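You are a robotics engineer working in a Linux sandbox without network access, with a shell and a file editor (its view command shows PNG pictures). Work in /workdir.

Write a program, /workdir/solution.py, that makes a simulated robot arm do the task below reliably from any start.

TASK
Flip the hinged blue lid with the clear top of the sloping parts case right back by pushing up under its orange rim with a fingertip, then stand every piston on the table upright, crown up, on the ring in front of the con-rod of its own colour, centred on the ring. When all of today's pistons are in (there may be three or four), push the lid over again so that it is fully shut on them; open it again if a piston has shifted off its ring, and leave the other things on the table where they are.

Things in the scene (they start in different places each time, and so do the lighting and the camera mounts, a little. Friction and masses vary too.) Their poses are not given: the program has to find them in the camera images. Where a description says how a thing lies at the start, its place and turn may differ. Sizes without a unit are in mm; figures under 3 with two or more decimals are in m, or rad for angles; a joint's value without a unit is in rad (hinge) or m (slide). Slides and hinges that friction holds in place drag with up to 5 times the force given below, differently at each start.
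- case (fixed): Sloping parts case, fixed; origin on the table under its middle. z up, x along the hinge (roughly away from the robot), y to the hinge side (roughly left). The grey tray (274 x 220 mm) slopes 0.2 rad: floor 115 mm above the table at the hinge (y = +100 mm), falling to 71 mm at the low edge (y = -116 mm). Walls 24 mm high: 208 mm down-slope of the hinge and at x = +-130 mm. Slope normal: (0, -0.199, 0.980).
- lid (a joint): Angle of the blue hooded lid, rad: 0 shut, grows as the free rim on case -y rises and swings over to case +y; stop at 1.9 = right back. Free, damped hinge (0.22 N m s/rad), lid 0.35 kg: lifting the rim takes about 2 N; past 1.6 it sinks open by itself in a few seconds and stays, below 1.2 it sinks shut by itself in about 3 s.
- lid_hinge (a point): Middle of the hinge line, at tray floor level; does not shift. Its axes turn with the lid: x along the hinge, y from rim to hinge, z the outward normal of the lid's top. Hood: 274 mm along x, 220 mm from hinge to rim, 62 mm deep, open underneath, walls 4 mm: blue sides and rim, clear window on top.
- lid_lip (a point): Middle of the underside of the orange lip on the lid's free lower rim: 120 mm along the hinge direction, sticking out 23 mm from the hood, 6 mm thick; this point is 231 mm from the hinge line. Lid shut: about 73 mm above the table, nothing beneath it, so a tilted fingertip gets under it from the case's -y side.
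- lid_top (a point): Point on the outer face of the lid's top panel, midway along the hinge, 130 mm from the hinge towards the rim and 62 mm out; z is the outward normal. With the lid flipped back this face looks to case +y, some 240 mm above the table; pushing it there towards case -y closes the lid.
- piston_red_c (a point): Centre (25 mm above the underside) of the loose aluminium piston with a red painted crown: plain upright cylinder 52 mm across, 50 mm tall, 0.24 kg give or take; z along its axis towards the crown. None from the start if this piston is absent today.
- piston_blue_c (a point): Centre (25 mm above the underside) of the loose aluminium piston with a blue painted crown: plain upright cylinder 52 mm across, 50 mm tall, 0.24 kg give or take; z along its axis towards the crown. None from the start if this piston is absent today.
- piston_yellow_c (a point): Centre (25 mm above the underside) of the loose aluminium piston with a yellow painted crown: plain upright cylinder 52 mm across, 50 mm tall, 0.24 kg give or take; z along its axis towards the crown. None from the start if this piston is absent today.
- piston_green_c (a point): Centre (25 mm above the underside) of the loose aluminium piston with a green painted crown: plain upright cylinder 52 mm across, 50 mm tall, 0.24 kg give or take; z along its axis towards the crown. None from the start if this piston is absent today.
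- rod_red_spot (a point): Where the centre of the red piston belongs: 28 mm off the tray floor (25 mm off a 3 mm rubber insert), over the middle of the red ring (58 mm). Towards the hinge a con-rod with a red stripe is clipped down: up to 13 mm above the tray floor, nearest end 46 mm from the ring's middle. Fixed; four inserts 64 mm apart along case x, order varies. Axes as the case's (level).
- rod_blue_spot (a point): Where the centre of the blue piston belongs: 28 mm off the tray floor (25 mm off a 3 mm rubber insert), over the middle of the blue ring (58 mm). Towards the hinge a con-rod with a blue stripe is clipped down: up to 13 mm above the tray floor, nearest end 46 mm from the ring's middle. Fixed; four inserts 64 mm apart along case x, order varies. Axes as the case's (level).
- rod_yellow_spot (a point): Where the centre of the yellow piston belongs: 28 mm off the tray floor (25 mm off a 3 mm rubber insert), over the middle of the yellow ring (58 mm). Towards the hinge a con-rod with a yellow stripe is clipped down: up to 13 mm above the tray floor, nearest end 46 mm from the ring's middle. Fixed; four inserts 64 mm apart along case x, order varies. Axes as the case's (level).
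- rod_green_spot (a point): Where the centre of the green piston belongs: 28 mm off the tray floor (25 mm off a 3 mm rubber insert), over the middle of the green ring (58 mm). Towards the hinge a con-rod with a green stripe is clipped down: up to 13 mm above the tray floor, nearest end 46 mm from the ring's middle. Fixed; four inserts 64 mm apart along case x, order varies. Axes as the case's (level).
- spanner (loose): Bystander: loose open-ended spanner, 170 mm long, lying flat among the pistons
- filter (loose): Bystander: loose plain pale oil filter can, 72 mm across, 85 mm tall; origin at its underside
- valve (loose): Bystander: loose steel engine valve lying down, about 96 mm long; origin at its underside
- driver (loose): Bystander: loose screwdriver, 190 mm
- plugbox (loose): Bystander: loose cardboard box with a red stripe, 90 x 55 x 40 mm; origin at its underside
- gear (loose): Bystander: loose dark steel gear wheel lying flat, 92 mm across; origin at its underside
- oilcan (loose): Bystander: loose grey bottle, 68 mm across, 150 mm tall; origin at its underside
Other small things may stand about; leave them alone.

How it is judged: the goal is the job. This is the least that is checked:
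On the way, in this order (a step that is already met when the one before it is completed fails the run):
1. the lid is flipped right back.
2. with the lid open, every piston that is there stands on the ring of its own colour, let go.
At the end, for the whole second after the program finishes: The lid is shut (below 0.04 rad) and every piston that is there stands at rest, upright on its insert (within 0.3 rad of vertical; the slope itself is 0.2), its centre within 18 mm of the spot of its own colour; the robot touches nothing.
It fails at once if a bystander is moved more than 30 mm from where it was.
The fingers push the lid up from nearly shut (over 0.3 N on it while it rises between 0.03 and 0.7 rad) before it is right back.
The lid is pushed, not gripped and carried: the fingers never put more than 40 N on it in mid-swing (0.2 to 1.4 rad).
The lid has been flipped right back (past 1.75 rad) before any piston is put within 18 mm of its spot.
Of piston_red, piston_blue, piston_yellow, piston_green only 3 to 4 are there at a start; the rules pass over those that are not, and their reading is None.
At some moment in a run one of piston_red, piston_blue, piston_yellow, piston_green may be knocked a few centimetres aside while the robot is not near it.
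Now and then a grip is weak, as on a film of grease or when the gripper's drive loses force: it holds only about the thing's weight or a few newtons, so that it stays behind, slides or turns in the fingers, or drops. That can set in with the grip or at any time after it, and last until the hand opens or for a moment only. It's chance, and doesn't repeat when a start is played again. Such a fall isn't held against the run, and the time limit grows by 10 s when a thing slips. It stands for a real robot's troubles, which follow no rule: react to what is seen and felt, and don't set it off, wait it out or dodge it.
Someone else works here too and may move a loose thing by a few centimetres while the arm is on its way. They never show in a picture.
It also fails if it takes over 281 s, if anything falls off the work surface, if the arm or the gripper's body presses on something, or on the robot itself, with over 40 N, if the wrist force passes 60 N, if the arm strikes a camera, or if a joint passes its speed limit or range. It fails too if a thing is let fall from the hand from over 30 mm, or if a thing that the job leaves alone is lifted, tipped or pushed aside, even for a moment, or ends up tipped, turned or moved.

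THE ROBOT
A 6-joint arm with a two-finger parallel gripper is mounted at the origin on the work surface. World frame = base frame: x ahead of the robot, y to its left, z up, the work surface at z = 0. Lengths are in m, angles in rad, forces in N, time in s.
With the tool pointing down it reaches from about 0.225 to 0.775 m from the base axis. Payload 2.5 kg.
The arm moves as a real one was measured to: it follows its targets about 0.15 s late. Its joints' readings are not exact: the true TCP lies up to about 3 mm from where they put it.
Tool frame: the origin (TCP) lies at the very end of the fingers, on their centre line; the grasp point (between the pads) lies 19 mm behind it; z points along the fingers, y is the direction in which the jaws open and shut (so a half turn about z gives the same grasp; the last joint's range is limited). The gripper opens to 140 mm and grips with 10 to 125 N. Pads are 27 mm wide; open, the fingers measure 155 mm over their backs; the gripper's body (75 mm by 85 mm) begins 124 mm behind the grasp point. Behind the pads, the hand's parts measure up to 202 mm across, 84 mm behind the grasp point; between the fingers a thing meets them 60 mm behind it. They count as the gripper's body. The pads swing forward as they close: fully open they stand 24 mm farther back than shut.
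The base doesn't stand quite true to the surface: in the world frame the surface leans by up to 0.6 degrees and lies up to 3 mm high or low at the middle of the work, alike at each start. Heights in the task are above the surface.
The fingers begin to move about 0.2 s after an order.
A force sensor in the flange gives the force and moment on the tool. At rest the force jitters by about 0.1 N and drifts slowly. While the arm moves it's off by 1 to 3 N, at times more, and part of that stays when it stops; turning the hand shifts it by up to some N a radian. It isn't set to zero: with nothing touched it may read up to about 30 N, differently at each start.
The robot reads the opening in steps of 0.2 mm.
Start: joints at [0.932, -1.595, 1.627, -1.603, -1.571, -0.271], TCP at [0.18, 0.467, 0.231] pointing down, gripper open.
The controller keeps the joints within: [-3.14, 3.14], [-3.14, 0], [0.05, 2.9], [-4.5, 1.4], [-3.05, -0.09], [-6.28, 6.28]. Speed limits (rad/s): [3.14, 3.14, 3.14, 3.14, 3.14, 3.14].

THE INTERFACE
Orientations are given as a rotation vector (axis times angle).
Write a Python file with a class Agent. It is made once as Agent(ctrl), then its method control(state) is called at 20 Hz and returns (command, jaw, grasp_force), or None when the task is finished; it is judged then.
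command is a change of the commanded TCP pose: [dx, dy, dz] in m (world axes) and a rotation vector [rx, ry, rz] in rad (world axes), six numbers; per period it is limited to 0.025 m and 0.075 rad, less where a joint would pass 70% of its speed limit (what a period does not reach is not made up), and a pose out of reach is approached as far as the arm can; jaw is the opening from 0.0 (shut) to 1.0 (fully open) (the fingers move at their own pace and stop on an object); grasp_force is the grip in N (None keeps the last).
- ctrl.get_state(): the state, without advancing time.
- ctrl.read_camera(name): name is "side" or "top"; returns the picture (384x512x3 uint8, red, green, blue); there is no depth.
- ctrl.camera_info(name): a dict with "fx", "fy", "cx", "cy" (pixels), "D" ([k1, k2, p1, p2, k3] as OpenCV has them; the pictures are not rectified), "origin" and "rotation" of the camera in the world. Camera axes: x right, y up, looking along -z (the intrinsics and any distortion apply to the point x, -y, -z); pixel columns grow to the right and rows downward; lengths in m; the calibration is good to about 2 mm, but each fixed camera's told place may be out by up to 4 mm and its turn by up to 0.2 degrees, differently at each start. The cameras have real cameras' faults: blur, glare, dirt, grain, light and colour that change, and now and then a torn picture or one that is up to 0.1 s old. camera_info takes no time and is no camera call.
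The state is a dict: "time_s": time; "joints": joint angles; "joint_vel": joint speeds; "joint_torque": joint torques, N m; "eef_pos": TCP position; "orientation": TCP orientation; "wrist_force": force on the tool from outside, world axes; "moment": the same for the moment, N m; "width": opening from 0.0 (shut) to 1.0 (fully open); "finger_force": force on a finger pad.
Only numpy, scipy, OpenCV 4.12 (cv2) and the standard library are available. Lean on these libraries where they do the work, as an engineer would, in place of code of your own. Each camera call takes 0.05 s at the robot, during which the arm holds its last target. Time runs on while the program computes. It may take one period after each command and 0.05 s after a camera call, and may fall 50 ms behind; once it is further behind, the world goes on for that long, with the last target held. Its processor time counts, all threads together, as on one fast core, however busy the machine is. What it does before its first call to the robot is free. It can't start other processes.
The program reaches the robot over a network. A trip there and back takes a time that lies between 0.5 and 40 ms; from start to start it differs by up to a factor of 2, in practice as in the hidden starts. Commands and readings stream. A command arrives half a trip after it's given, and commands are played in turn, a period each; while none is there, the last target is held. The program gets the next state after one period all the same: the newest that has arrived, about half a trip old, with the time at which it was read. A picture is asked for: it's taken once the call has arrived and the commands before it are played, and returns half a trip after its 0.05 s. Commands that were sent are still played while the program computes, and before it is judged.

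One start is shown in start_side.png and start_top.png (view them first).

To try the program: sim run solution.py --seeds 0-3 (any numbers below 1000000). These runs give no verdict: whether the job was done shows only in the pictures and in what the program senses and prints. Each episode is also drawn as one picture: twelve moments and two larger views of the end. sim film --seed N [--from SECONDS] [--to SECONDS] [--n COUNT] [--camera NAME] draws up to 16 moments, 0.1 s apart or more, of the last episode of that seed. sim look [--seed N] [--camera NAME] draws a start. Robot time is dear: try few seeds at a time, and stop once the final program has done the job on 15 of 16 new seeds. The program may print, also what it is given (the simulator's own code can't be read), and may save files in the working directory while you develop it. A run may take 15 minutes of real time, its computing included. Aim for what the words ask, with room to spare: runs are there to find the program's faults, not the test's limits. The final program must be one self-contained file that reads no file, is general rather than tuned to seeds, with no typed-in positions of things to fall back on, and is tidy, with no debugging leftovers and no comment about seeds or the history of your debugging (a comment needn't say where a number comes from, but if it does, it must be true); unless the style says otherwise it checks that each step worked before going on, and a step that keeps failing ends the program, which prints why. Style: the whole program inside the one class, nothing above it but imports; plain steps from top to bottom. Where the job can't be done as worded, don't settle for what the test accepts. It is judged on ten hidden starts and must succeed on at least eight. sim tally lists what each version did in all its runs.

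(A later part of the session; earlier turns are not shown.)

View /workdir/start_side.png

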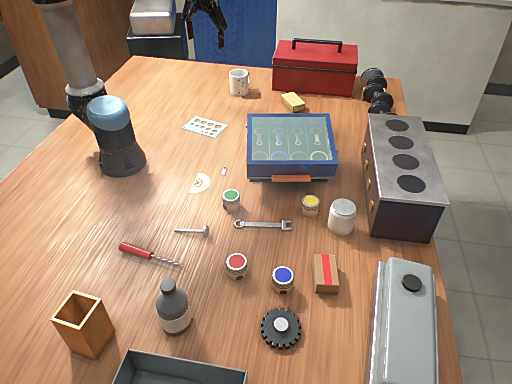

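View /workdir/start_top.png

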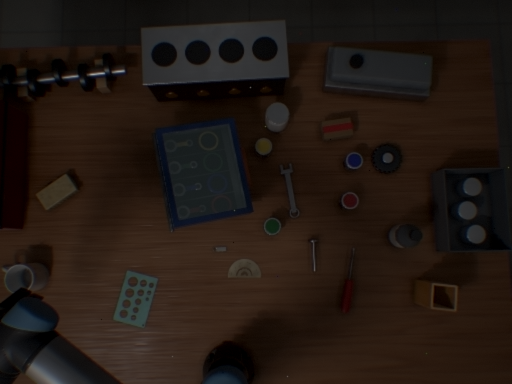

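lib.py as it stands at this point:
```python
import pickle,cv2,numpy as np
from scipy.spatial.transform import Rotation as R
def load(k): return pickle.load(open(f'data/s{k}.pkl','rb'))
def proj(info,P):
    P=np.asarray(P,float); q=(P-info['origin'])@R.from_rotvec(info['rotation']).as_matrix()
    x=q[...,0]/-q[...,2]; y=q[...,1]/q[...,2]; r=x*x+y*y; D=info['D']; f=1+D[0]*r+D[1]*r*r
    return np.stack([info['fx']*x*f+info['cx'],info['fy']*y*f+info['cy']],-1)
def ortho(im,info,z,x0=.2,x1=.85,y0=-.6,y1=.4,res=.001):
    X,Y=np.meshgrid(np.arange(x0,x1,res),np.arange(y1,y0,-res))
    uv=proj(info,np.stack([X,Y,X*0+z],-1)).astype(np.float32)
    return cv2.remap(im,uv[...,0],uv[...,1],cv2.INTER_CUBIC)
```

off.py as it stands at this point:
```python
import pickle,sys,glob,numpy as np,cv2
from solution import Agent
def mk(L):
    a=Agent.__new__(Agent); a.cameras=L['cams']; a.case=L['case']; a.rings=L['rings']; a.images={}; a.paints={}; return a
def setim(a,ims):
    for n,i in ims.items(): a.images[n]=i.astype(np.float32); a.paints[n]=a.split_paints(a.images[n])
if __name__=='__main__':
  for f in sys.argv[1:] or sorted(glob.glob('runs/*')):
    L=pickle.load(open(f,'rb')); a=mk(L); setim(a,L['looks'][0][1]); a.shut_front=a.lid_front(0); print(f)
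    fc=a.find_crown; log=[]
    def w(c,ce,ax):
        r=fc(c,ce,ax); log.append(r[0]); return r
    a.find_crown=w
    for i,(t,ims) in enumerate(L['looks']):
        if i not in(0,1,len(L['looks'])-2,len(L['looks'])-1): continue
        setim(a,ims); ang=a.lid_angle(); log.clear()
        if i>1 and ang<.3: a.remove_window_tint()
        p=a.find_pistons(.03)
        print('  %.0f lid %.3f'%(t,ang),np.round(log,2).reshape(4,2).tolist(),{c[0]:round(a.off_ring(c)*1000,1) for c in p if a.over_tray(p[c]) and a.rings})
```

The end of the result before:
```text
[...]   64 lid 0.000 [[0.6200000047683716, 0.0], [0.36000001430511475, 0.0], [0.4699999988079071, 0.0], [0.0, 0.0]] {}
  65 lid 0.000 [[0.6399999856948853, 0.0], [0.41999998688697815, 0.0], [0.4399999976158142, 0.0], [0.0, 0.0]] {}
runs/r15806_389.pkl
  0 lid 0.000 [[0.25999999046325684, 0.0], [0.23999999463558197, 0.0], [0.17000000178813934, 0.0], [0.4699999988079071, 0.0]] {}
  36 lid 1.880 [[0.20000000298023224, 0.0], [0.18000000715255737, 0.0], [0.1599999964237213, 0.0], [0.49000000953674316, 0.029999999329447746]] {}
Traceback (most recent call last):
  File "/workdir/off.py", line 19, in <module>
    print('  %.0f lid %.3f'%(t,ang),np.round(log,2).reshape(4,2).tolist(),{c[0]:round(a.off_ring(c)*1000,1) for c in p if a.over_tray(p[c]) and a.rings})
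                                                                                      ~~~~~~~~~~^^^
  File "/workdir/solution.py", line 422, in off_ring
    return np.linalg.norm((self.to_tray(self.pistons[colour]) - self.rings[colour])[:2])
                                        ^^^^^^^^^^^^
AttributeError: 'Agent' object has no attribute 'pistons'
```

```bash
cd /workdir; sed -i 's/p=a.find_pistons(.03)/p=a.pistons=a.find_pistons(.03)/; s/log.append(r\[0\])/log.append(float(r[0]))/; s/round(a.off_ring(c)\*1000,1)/round(float(a.off_ring(c))*1000,1)/' off.py; python3 off.py
```

```text
runs/r15806_284.pkl
  0 lid 0.000 [[0.72, 0.0], [0.36, 0.0], [0.59, 0.0], [0.0, 0.0]] {}
  31 lid 0.000 [[0.61, 0.0], [0.31, 0.0], [0.53, 0.0], [0.0, 0.0]] {}
  64 lid 0.000 [[0.62, 0.0], [0.36, 0.0], [0.47, 0.0], [0.0, 0.0]] {}
  65 lid 0.000 [[0.64, 0.0], [0.42, 0.0], [0.44, 0.0], [0.0, 0.0]] {}
runs/r15806_389.pkl
  0 lid 0.000 [[0.26, 0.0], [0.24, 0.0], [0.17, 0.0], [0.47, 0.0]] {}
  36 lid 1.880 [[0.2, 0.0], [0.18, 0.0], [0.16, 0.0], [0.49, 0.03]] {}
  217 lid 0.000 [[0.05, 0.25], [0.0, 0.06], [0.0, 0.0], [0.0, 0.0]] {'r': 3.4, 'y': 3.7}
  218 lid 0.000 [[0.05, 0.25], [0.01, 0.06], [0.0, 0.0], [0.0, 0.0]] {'r': 3.0, 'y': 3.7}
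runs/r15806_678.pkl
  0 lid 0.000 [[0.93, 0.0], [0.99, 0.0], [0.66, 0.0], [1.22, 0.0]] {}
  38 lid 1.920 [[0.9, 0.0], [0.87, 0.0], [0.62, 0.0], [1.16, 0.0]] {}
  133 lid 1.920 [[0.0, 1.12], [0.0, 0.8], [0.0, 0.6], [0.46, 1.08]] {'r': 2.3, 'y': 3.1, 'g': 2.5, 'b': 1.2}
  148 lid 0.000 [[0.0, 0.46], [0.0, 0.23], [0.0, 0.15], [0.05, 0.23]] {'r': 2.2, 'y': 4.2, 'g': 3.3, 'b': 1.7}
runs/r15807_144.pkl
  0 lid 0.000 [[0.32, 0.0], [0.66, 0.0], [0.56, 0.0], [0.95, 0.04]] {}
  37 lid 1.880 [[0.36, 0.0], [0.61, 0.0], [0.62, 0.0], [0.97, 0.01]] {}
  151 lid 1.880 [[0.0, 1.17], [0.24, 0.88], [0.0, 0.61], [0.0, 0.99]] {'r': 1.5, 'y': 3.4, 'g': 0.5, 'b': 2.4}
  165 lid 0.000 [[0.0, 0.46], [0.09, 0.3], [0.0, 0.19], [0.0, 0.28]] {'r': 1.4, 'y': 2.3, 'g': 1.3, 'b': 2.6}
runs/r17992153102.pkl
  0 lid 0.000 [[1.01, 0.0], [0.78, 0.0], [0.87, 0.0], [1.3, 0.03]] {}
  37 lid 1.880 [[0.98, 0.0], [0.7, 0.0], [1.02, 0.0], [1.29, 0.0]] {}
  144 lid 1.880 [[0.0, 0.94], [0.0, 0.75], [0.0, 0.84], [0.0, 1.36]] {'r': 0.0, 'y': 0.9, 'g': 1.0, 'b': 1.7}
  158 lid 0.000 [[0.0, 0.39], [0.0, 0.17], [0.0, 0.19], [0.0, 0.38]] {'r': 0.6, 'y': 1.6, 'g': 1.6, 'b': 1.7}
```

```bash
cd /workdir; cat > t.py <<'E'
from off import *
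np.set_printoptions(linewidth=200,suppress=True)
L=pickle.load(open('runs/r15806_389.pkl','rb')); a=mk(L); setim(a,L['looks'][-1][1]); a.remove_window_tint()
sp=a.lid_axes().apply(a.circle(16)); rows=[]
for n in a.CAMERAS:
    g=a.from_tray(a.grid(np.arange(-.14,.14,.00025),np.arange(-.1,-.19,-.00025),[.053])); rows.append(a.colours_at(n,g).reshape(-1,1120,3))
    for c in a.COLOURS:
        p=a.seat(c,.05); print(n,c)
        for r in (.005,.015,.0235,.028): print('   ',(a.paint(n,c,p+r*sp)*100).round().astype(int),a.colours_at(n,p+r*sp).mean(0).round())
cv2.imwrite('pics/z.png',np.vstack(rows)[...,::-1].astype(np.uint8))
E
python3 t.py
```

View /workdir/pics/z.png

```text
top red
    [15 14 14 14 14 13 13 14 14 14 14 14 14 14 13 14] [250. 234. 235.]
    [14 14 14 14 13 13 12 13 12 12 11 11 12 13 12 14] [247. 234. 235.]
    [ 3  6  9 10  9  9  8  8  7  5  3  2  3  4  5  4] [244. 247. 249.]
    [0 0 3 5 5 8 9 8 7 3 0 0 0 0 0 0] [215. 227. 235.]
top yellow
    [0 0 0 0 0 0 0 0 0 0 0 0 0 0 0 0] [251. 251. 244.]
    [0 0 0 0 0 0 0 0 0 0 0 0 0 0 0 0] [251. 251. 245.]
    [0 0 0 0 0 0 0 0 0 0 0 0 0 0 0 0] [246. 249. 248.]
    [0 0 0 0 0 0 0 0 0 0 0 0 0 0 0 0] [229. 237. 236.]
top green
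    [1 1 1 1 2 2 1 1 1 1 1 1 1 1 1 1] [228. 250. 243.]
    [1 1 1 1 2 2 1 0 0 0 0 0 0 0 0 1] [229. 248. 243.]
    [0 0 0 0 0 0 0 0 0 0 0 0 0 0 0 0] [235. 248. 249.]
    [0 0 0 0 0 0 0 0 0 0 0 0 0 0 0 0] [215. 233. 241.]
top blue
    [4 4 4 4 3 3 3 2 3 4 3 4 4 4 4 3] [220. 239. 251.]
    [2 3 3 3 3 2 2 2 1 1 1 0 1 1 0 1] [223. 239. 248.]
    [0 0 0 0 0 0 0 0 0 0 0 0 0 0 0 0] [241. 250. 250.]
    [0 0 0 0 0 0 0 0 2 3 2 2 0 1 1 0] [224. 237. 239.]
side red
    [30 31 31 31 31 30 30 30 29 29 29 30 30 30 31 30] [247. 203. 205.]
    [34 31 24 23 21 21 26 26 29 30 30 31 32 33 33 34] [239. 199. 203.]
    [ 0  2  3  9 20  3  6  7  8  8 12 12 17 16 13  9] [229. 227. 232.]
    [ 0  0  1  5 28  0  3  2  2  1  4  5  5  4  3  0] [189. 200. 216.]
side yellow
    [10 10 10 10 10 10 10  9  9  9  9  9  9  9  9 10] [255. 255. 224.]
    [ 9  6  5  3  3  3  3  6  8 10 10  9  9 10 10 11] [255. 254. 229.]
    [0 0 0 3 0 0 0 0 0 0 0 1 1 3 1 0] [245. 246. 242.]
    [0 0 0 4 3 0 0 0 0 0 0 0 0 0 0 0] [203. 211. 213.]
side green
    [0 0 0 0 0 0 0 0 0 0 0 0 0 0 0 0] [238. 253. 247.]
    [0 0 0 0 0 0 0 0 0 0 0 0 0 0 0 0] [245. 254. 251.]
    [0 0 0 0 0 0 0 0 0 0 0 0 0 0 0 0] [252. 252. 252.]
    [0 0 0 0 0 0 0 0 0 0 0 0 0 0 0 0] [219. 222. 225.]
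side blue
    [2 2 2 2 2 2 1 1 0 0 0 1 1 1 2 2] [226. 238. 255.]
    [4 4 4 0 0 0 0 0 0 0 0 0 1 1 2 4] [228. 237. 253.]
    [0 0 0 0 0 0 0 0 0 0 0 0 0 0 0 0] [250. 249. 250.]
    [0 0 0 4 0 0 0 0 0 0 1 0 0 1 0 0] [217. 222. 227.]
```

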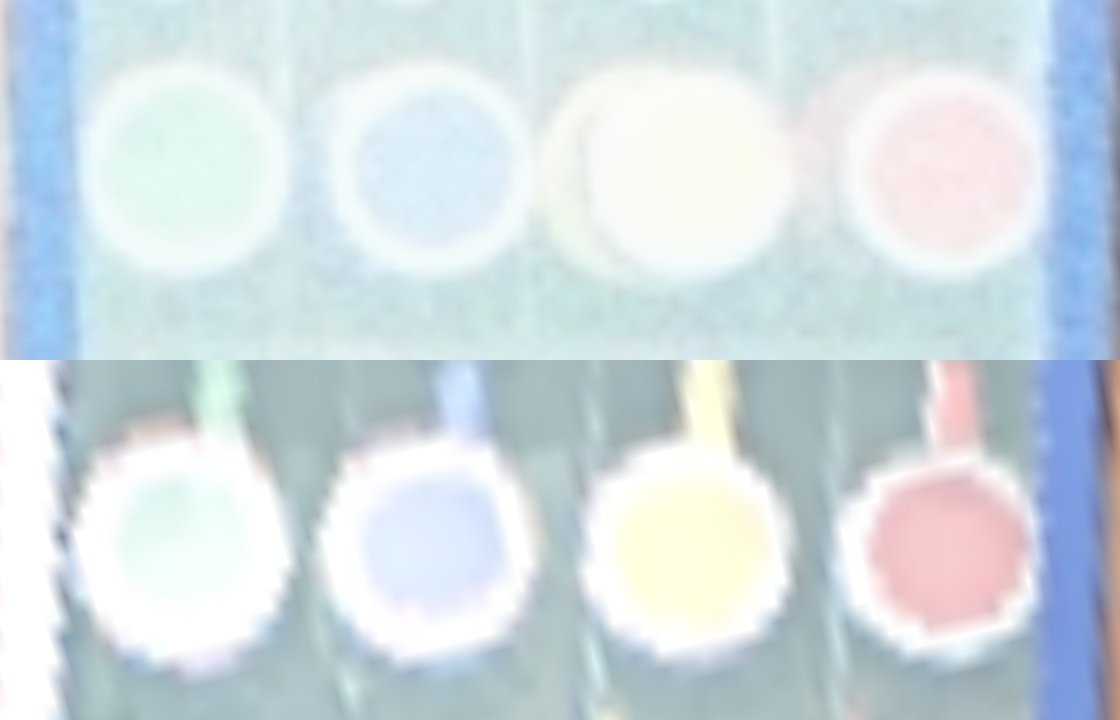

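```bash
cd /workdir; cat > t.py <<'E'
from off import *
def disc(a,c,off=(0,0,0)):
    steps=np.arange(-.024,.0241,.002); g=a.grid(steps,steps,[0.]); axes=a.lid_axes()
    ce=a.seat(c,.05)+axes.apply(g+off); sp=axes.apply(a.circle(24)); tot=0
    for n in a.CAMERAS:
        br=np.log(a.images[n].max(-1)+10)
        m,r,o=(a.sample(n,br,ce[:,None]+k*sp) for k in (.010,.022,.031))
        tot=tot+np.median(np.minimum(m,r)-o,axis=-1)+ .5*(r-o).mean(-1)
    b=tot.argmax(); return (g[b,:2]*1000).round().astype(int).tolist(),round(float(tot[b]),2)
for f in sorted(glob.glob('runs/*')):
    L=pickle.load(open(f,'rb')); a=mk(L); print(f)
    if not a.rings: continue
    for i in (0,1,-2,-1):
        setim(a,L['looks'][i][1]); print(' ',i,[disc(a,c) for c in a.COLOURS])
    print('  off',[disc(a,c,(0.02,.025,0)) for c in a.COLOURS])
E
python3 t.py
mkdir -p looks; time (for s in $(seq 100 159); do for c in top side; do p=$(sim look --seed $s --camera $c | awk '{print $2}'); mv $p looks/${s}_$c.png; done; done); ls looks | wc -l
```

```text
runs/r15806_284.pkl
runs/r15806_389.pkl
  0 [([12, 24], 0.09), ([-24, -22], 0.03), ([24, 20], 0.04), ([20, 18], 0.09)]
  1 [([-14, 22], -0.04), ([18, 16], 0.26), ([24, 20], 0.12), ([22, 16], 0.34)]
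  -2 [([0, -4], 0.42), ([0, -2], 0.45), ([2, 2], 0.42), ([0, 0], 0.4)]
  -1 [([0, -4], 0.43), ([0, -2], 0.46), ([2, 2], 0.43), ([0, 0], 0.41)]
  off [([-20, -24], 0.25), ([-22, -24], 0.41), ([-18, -24], 0.44), ([-20, -24], 0.39)]
runs/r15806_678.pkl
  0 [([-8, 2], 0.08), ([18, 20], 0.18), ([12, 0], 0.06), ([16, 0], 0.06)]
  1 [([24, 20], 0.22), ([-6, 24], -0.02), ([14, -2], 0.15), ([16, -6], 0.23)]
  -2 [([2, 0], 3.78), ([-2, 0], 3.66), ([0, 0], 3.37), ([2, 0], 3.3)]
  -1 [([2, 0], 1.0), ([-2, -2], 1.03), ([2, 0], 0.82), ([0, 0], 0.96)]
  off [([-18, -24], 0.96), ([-22, -24], 0.97), ([-18, -24], 0.8), ([-18, -24], 0.94)]
runs/r15807_144.pkl
  0 [([-12, 2], 0.03), ([20, 2], 0.08), ([-8, 0], 0.01), ([-16, -24], 0.08)]
  1 [([14, 12], 0.12), ([24, -2], 0.08), ([16, 10], 0.12), ([0, 24], 0.13)]
  -2 [([-2, 0], 2.69), ([4, 0], 2.15), ([-2, 0], 2.18), ([0, 2], 2.43)]
  -1 [([-2, 0], 0.8), ([2, 0], 0.72), ([-2, 0], 0.62), ([2, 0], 0.79)]
  off [([-22, -24], 0.77), ([-18, -24], 0.7), ([-20, -24], 0.61), ([-18, -24], 0.81)]
runs/r17992153102.pkl
  0 [([-12, 18], 0.05), ([-8, 4], 0.1), ([16, 18], 0.08), ([14, 24], 0.02)]
  1 [([18, 18], 0.1), ([-16, 24], 0.33), ([-14, 4], 0.19), ([-20, 24], 0.2)]
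  -2 [([0, 2], 3.33), ([-2, 0], 3.07), ([0, -2], 2.58), ([2, 0], 3.05)]
  -1 [([0, 0], 0.73), ([0, 0], 0.85), ([0, 0], 0.51), ([0, 0], 0.83)]
  off [([-20, -24], 0.72), ([-20, -24], 0.85), ([-20, -24], 0.49), ([-18, -24], 0.82)]
120

real	7m24.231s
user	0m7.318s
sys	0m2.212s
```

```bash
cd /workdir; cat > ev.py <<'E'
from off import *
from lib import load
from scipy.spatial.transform import Rotation as R
# calibrate each free picture from its static background, against a calibrated start
def calib(name,im,refs):
    sift=cv2.SIFT_create(contrastThreshold=.01); cl=cv2.createCLAHE(3,(4,4)); g=lambda i:cl.apply(cv2.cvtColor(i,cv2.COLOR_RGB2GRAY))
    k,d=sift.detectAndCompute(g(im),None)
    P=[];U=[]
    for X,dr in refs:
        for m,n in cv2.BFMatcher().knnMatch(d,dr,k=2):
            if m.distance<.75*n.distance: P.append(X[m.trainIdx]);U.append(k[m.queryIdx].pt)
    i=dict(load(0)[name+'_info']);K=np.array([[i['fx'],0,i['cx']],[0,i['fy'],i['cy']],[0,0,1]])
    return np.array(P),np.array(U),i,K
def scan(a,n,c):
    G=a.grid(np.arange(.2,.8,.003),np.arange(-.65,.08,.003),[.05]); G=G[a.paint(n,c,G)>.02]
    if not len(G): return [(0,np.zeros(3))]*2
    s=a.crown_match(n,c,G,R.identity()); o=[]
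    for j in range(2):
        b=s.argmax(); o.append((float(s[b]),G[b])); s[np.linalg.norm(G-G[b],axis=1)<.03]=0
    return o
d=load(3); cams={n:dict(d[n+'_info'],origin=np.mean([load(k)[n+'_info']['origin'] for k in range(12)],0),rotation=np.mean([load(k)[n+'_info']['rotation'] for k in range(12)],0)) for n in('top','side')}
for s in range(100,160):
    a=mk(dict(cams=cams,case=None,rings={})); setim(a,{n:cv2.imread(f'looks/{s}_{n}.png')[...,::-1] for n in cams})
    out=''
    for c in a.COLOURS:
        t,sd=scan(a,'top',c),scan(a,'side',c)
        out+=f' {c[0]} {t[0][0]:.2f}/{sd[0][0]:.2f} ({t[1][0]:.2f}/{sd[1][0]:.2f})'+('*' if t[0][0]+sd[0][0]<.2 else ' ')
    print(s,out)
E
python3 ev.py
```

```text
100  r 0.53/0.65 (0.00/0.00)  y 0.40/0.10 (0.00/0.00)  g 0.29/0.38 (0.00/0.00)  b 0.64/0.82 (0.02/0.00) 
101  r 0.00/0.00 (0.00/0.00)* y 0.00/0.00 (0.00/0.00)* g 0.25/0.29 (0.00/0.00)  b 0.53/0.89 (0.01/0.00) 
102  r 0.31/0.68 (0.00/0.00)  y 0.09/0.34 (0.01/0.00)  g 0.11/0.48 (0.00/0.00)  b 0.40/0.67 (0.00/0.01) 
103  r 0.43/0.64 (0.00/0.00)  y 0.35/0.87 (0.00/0.00)  g 0.21/0.43 (0.00/0.00)  b 0.56/0.79 (0.00/0.00) 
104  r 0.34/0.38 (0.00/0.00)  y 0.35/0.08 (0.01/0.00)  g 0.28/0.35 (0.00/0.00)  b 0.59/0.34 (0.00/0.00) 
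105  r 0.00/0.00 (0.00/0.00)* y 0.25/0.35 (0.00/0.00)  g 0.31/0.39 (0.00/0.00)  b 0.32/0.34 (0.00/0.00) 
106  r 0.50/0.39 (0.00/0.00)  y 0.00/0.00 (0.00/0.00)* g 0.27/0.11 (0.00/0.00)  b 0.69/0.03 (0.00/0.00) 
107  r 0.40/1.08 (0.00/0.00)  y 0.43/0.55 (0.00/0.00)  g 0.25/0.57 (0.00/0.00)  b 0.57/0.74 (0.00/0.00) 
108  r 0.40/0.93 (0.00/0.00)  y 0.23/0.73 (0.00/0.00)  g 0.26/0.43 (0.00/0.00)  b 0.42/1.12 (0.00/0.00) 
109  r 0.36/0.56 (0.00/0.00)  y 0.33/0.55 (0.00/0.00)  g 0.00/0.00 (0.00/0.00)* b 0.35/0.63 (0.00/0.00) 
110  r 0.00/0.77 (0.00/0.00)  y 0.24/0.57 (0.00/0.00)  g 0.25/0.52 (0.00/0.00)  b 0.54/0.89 (0.00/0.00) 
111  r 0.53/0.94 (0.00/0.00)  y 0.41/0.54 (0.00/0.00)  g 0.00/0.00 (0.00/0.00)* b 0.60/0.68 (0.00/0.00) 
112  r 0.50/1.02 (0.00/0.00)  y 0.37/0.70 (0.00/0.00)  g 0.32/0.55 (0.00/0.00)  b 0.65/0.85 (0.00/0.00) 
113  r 0.34/0.95 (0.00/0.00)  y 0.36/0.82 (0.00/0.00)  g 0.00/0.00 (0.00/0.00)* b 0.49/0.81 (0.01/0.00) 
114  r 0.00/0.00 (0.00/0.00)* y 0.48/0.49 (0.00/0.00)  g 0.36/0.37 (0.00/0.00)  b 0.64/0.45 (0.00/0.00) 
115  r 0.36/0.72 (0.00/0.00)  y 0.35/0.50 (0.00/0.01)  g 0.22/0.56 (0.00/0.00)  b 0.30/0.46 (0.00/0.00) 
116  r 0.26/0.93 (0.00/0.00)  y 0.12/0.26 (0.00/0.00)  g 0.14/0.20 (0.00/0.00)  b 0.25/0.64 (0.00/0.00) 
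117  r 0.55/0.79 (0.00/0.00)  y 0.36/0.47 (0.00/0.00)  g 0.32/0.52 (0.00/0.00)  b 0.61/0.71 (0.00/0.00) 
118  r 0.30/0.40 (0.00/0.00)  y 0.00/0.00 (0.00/0.00)* g 0.15/0.17 (0.00/0.00)  b 0.39/0.76 (0.00/0.00) 
119  r 0.34/0.76 (0.00/0.00)  y 0.25/0.48 (0.00/0.00)  g 0.30/0.26 (0.00/0.00)  b 0.47/0.56 (0.00/0.00) 
120  r 0.42/0.73 (0.00/0.00)  y 0.38/0.69 (0.00/0.00)  g 0.00/0.00 (0.00/0.00)* b 0.39/0.72 (0.00/0.00) 
121  r 0.50/0.50 (0.00/0.00)  y 0.41/0.39 (0.00/0.00)  g 0.24/0.43 (0.00/0.00)  b 0.64/0.61 (0.00/0.00) 
122  r 0.32/1.20 (0.00/0.00)  y 0.39/0.76 (0.00/0.00)  g 0.29/0.42 (0.00/0.00)  b 0.61/0.75 (0.00/0.00) 
123  r 0.22/0.70 (0.00/0.00)  y 0.01/0.00 (0.00/0.00)* g 0.23/0.32 (0.00/0.00)  b 0.36/0.60 (0.00/0.00) 
124  r 0.32/0.68 (0.00/0.00)  y 0.36/0.67 (0.00/0.00)  g 0.22/0.47 (0.00/0.00)  b 0.28/0.73 (0.00/0.00) 
125  r 0.42/0.27 (0.00/0.00)  y 0.34/0.21 (0.00/0.00)  g 0.26/0.25 (0.00/0.00)  b 0.43/0.21 (0.00/0.00) 
126  r 0.19/0.65 (0.00/0.00)  y 0.28/0.45 (0.00/0.00)  g 0.19/0.31 (0.00/0.00)  b 0.40/0.70 (0.00/0.00) 
127  r 0.47/0.59 (0.00/0.00)  y 0.35/0.41 (0.00/0.00)  g 0.19/0.42 (0.00/0.00)  b 0.62/0.65 (0.00/0.00) 
128  r 0.39/0.76 (0.00/0.00)  y 0.37/0.53 (0.00/0.00)  g 0.25/0.46 (0.00/0.00)  b 0.00/0.00 (0.00/0.00)*
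129  r 0.00/0.00 (0.00/0.00)* y 0.34/0.52 (0.00/0.00)  g 0.28/0.42 (0.00/0.00)  b 0.63/0.75 (0.00/0.00) 
130  r 0.38/0.00 (0.00/0.00)  y 0.39/0.20 (0.01/0.00)  g 0.31/0.29 (0.00/0.00)  b 0.51/0.00 (0.00/0.00) 
131  r 0.43/0.77 (0.00/0.00)  y 0.43/0.79 (0.00/0.00)  g 0.26/0.52 (0.00/0.00)  b 0.42/0.78 (0.00/0.00) 
132  r 0.34/0.54 (0.00/0.00)  y 0.22/0.56 (0.00/0.00)  g 0.24/0.22 (0.00/0.00)  b 0.53/0.28 (0.00/0.00) 
133  r 0.00/0.00 (0.00/0.00)* y 0.43/0.20 (0.00/0.00)  g 0.30/0.05 (0.00/0.00)  b 0.76/0.13 (0.00/0.00) 
134  r 0.42/0.63 (0.00/0.00)  y 0.24/0.43 (0.00/0.00)  g 0.20/0.36 (0.00/0.00)  b 0.26/0.68 (0.00/0.00) 
135  r 0.43/0.56 (0.00/0.00)  y 0.37/0.00 (0.00/0.00)  g 0.26/0.29 (0.00/0.00)  b 0.62/0.30 (0.02/0.00) 
136  r 0.27/0.38 (0.00/0.00)  y 0.28/0.21 (0.00/0.00)  g 0.23/0.41 (0.00/0.00)  b 0.49/0.40 (0.00/0.00) 
137  r 0.39/0.62 (0.00/0.00)  y 0.42/0.53 (0.00/0.00)  g 0.23/0.48 (0.00/0.00)  b 0.44/0.79 (0.00/0.00) 
138  r 0.41/0.32 (0.00/0.00)  y 0.37/0.41 (0.00/0.00)  g 0.27/0.34 (0.00/0.00)  b 0.53/0.83 (0.00/0.00) 
139  r 0.46/0.88 (0.00/0.00)  y 0.39/0.42 (0.00/0.00)  g 0.23/0.56 (0.03/0.00)  b 0.21/0.61 (0.00/0.00) 
140  r 0.00/0.00 (0.00/0.00)* y 0.31/0.36 (0.00/0.00)  g 0.29/0.32 (0.00/0.00)  b 0.54/0.67 (0.00/0.00) 
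141  r 0.00/0.00 (0.00/0.00)* y 0.37/0.30 (0.00/0.00)  g 0.30/0.29 (0.00/0.00)  b 0.51/0.00 (0.00/0.00) 
142  r 0.61/0.72 (0.00/0.00)  y 0.46/0.00 (0.00/0.00)  g 0.32/0.19 (0.00/0.00)  b 0.00/0.00 (0.00/0.00)*
143  r 0.00/0.00 (0.00/0.00)* y 0.11/0.14 (0.00/0.00)  g 0.11/0.32 (0.00/0.00)  b 0.61/0.40 (0.00/0.00) 
144  r 0.43/1.00 (0.00/0.00)  y 0.00/0.00 (0.00/0.00)* g 0.27/0.51 (0.00/0.00)  b 0.57/0.76 (0.00/0.00) 
145  r 0.00/0.00 (0.00/0.00)* y 0.36/0.59 (0.00/0.00)  g 0.23/0.44 (0.00/0.00)  b 0.46/0.60 (0.00/0.00) 
146  r 0.39/0.78 (0.00/0.00)  y 0.40/0.60 (0.00/0.00)  g 0.28/0.42 (0.00/0.00)  b 0.52/0.67 (0.00/0.00) 
147  r 0.36/0.79 (0.00/0.00)  y 0.42/0.60 (0.00/0.00)  g 0.00/0.00 (0.00/0.00)* b 0.42/0.69 (0.00/0.00) 
148  r 0.27/0.51 (0.00/0.00)  y 0.38/0.43 (0.00/0.00)  g 0.25/0.49 (0.00/0.00)  b 0.00/0.00 (0.00/0.00)*
149  r 0.24/0.71 (0.00/0.00)  y 0.18/0.56 (0.00/0.00)  g 0.13/0.46 (0.00/0.00)  b 0.01/0.01 (0.00/0.00)*
150  r 0.29/0.70 (0.00/0.00)  y 0.35/0.70 (0.00/0.00)  g 0.00/0.00 (0.00/0.00)* b 0.42/0.88 (0.00/0.00) 
151  r 0.40/0.38 (0.00/0.00)  y 0.35/0.14 (0.00/0.00)  g 0.23/0.14 (0.00/0.00)  b 0.50/0.33 (0.00/0.00) 
152  r 0.36/0.54 (0.00/0.00)  y 0.19/0.52 (0.02/0.00)  g 0.25/0.36 (0.00/0.00)  b 0.44/0.59 (0.00/0.00) 
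153  r 0.32/0.58 (0.00/0.00)  y 0.41/0.50 (0.00/0.00)  g 0.26/0.28 (0.00/0.00)  b 0.00/0.00 (0.00/0.00)*
154  r 0.37/0.60 (0.00/0.00)  y 0.29/0.47 (0.00/0.00)  g 0.24/0.32 (0.00/0.00)  b 0.00/0.00 (0.00/0.00)*
155  r 0.29/0.59 (0.00/0.00)  y 0.35/0.40 (0.00/0.00)  g 0.24/0.49 (0.00/0.00)  b 0.40/0.77 (0.00/0.00) 
156  r 0.41/0.89 (0.00/0.00)  y 0.00/0.75 (0.00/0.00)  g 0.12/0.48 (0.00/0.00)  b 0.30/0.71 (0.00/0.00) 
157  r 0.57/0.08 (0.00/0.00)  y 0.45/0.68 (0.00/0.00)  g 0.31/0.16 (0.00/0.00)  b 0.58/0.14 (0.00/0.00) 
158  r 0.46/0.13 (0.00/0.00)  y 0.35/0.00 (0.00/0.00)  g 0.00/0.00 (0.00/0.00)* b 0.47/0.49 (0.00/0.00) 
159  r 0.41/0.74 (0.00/0.00)  y 0.00/0.00 (0.00/0.00)* g 0.21/0.52 (0.00/0.00)  b 0.51/0.59 (0.00/0.00)
```

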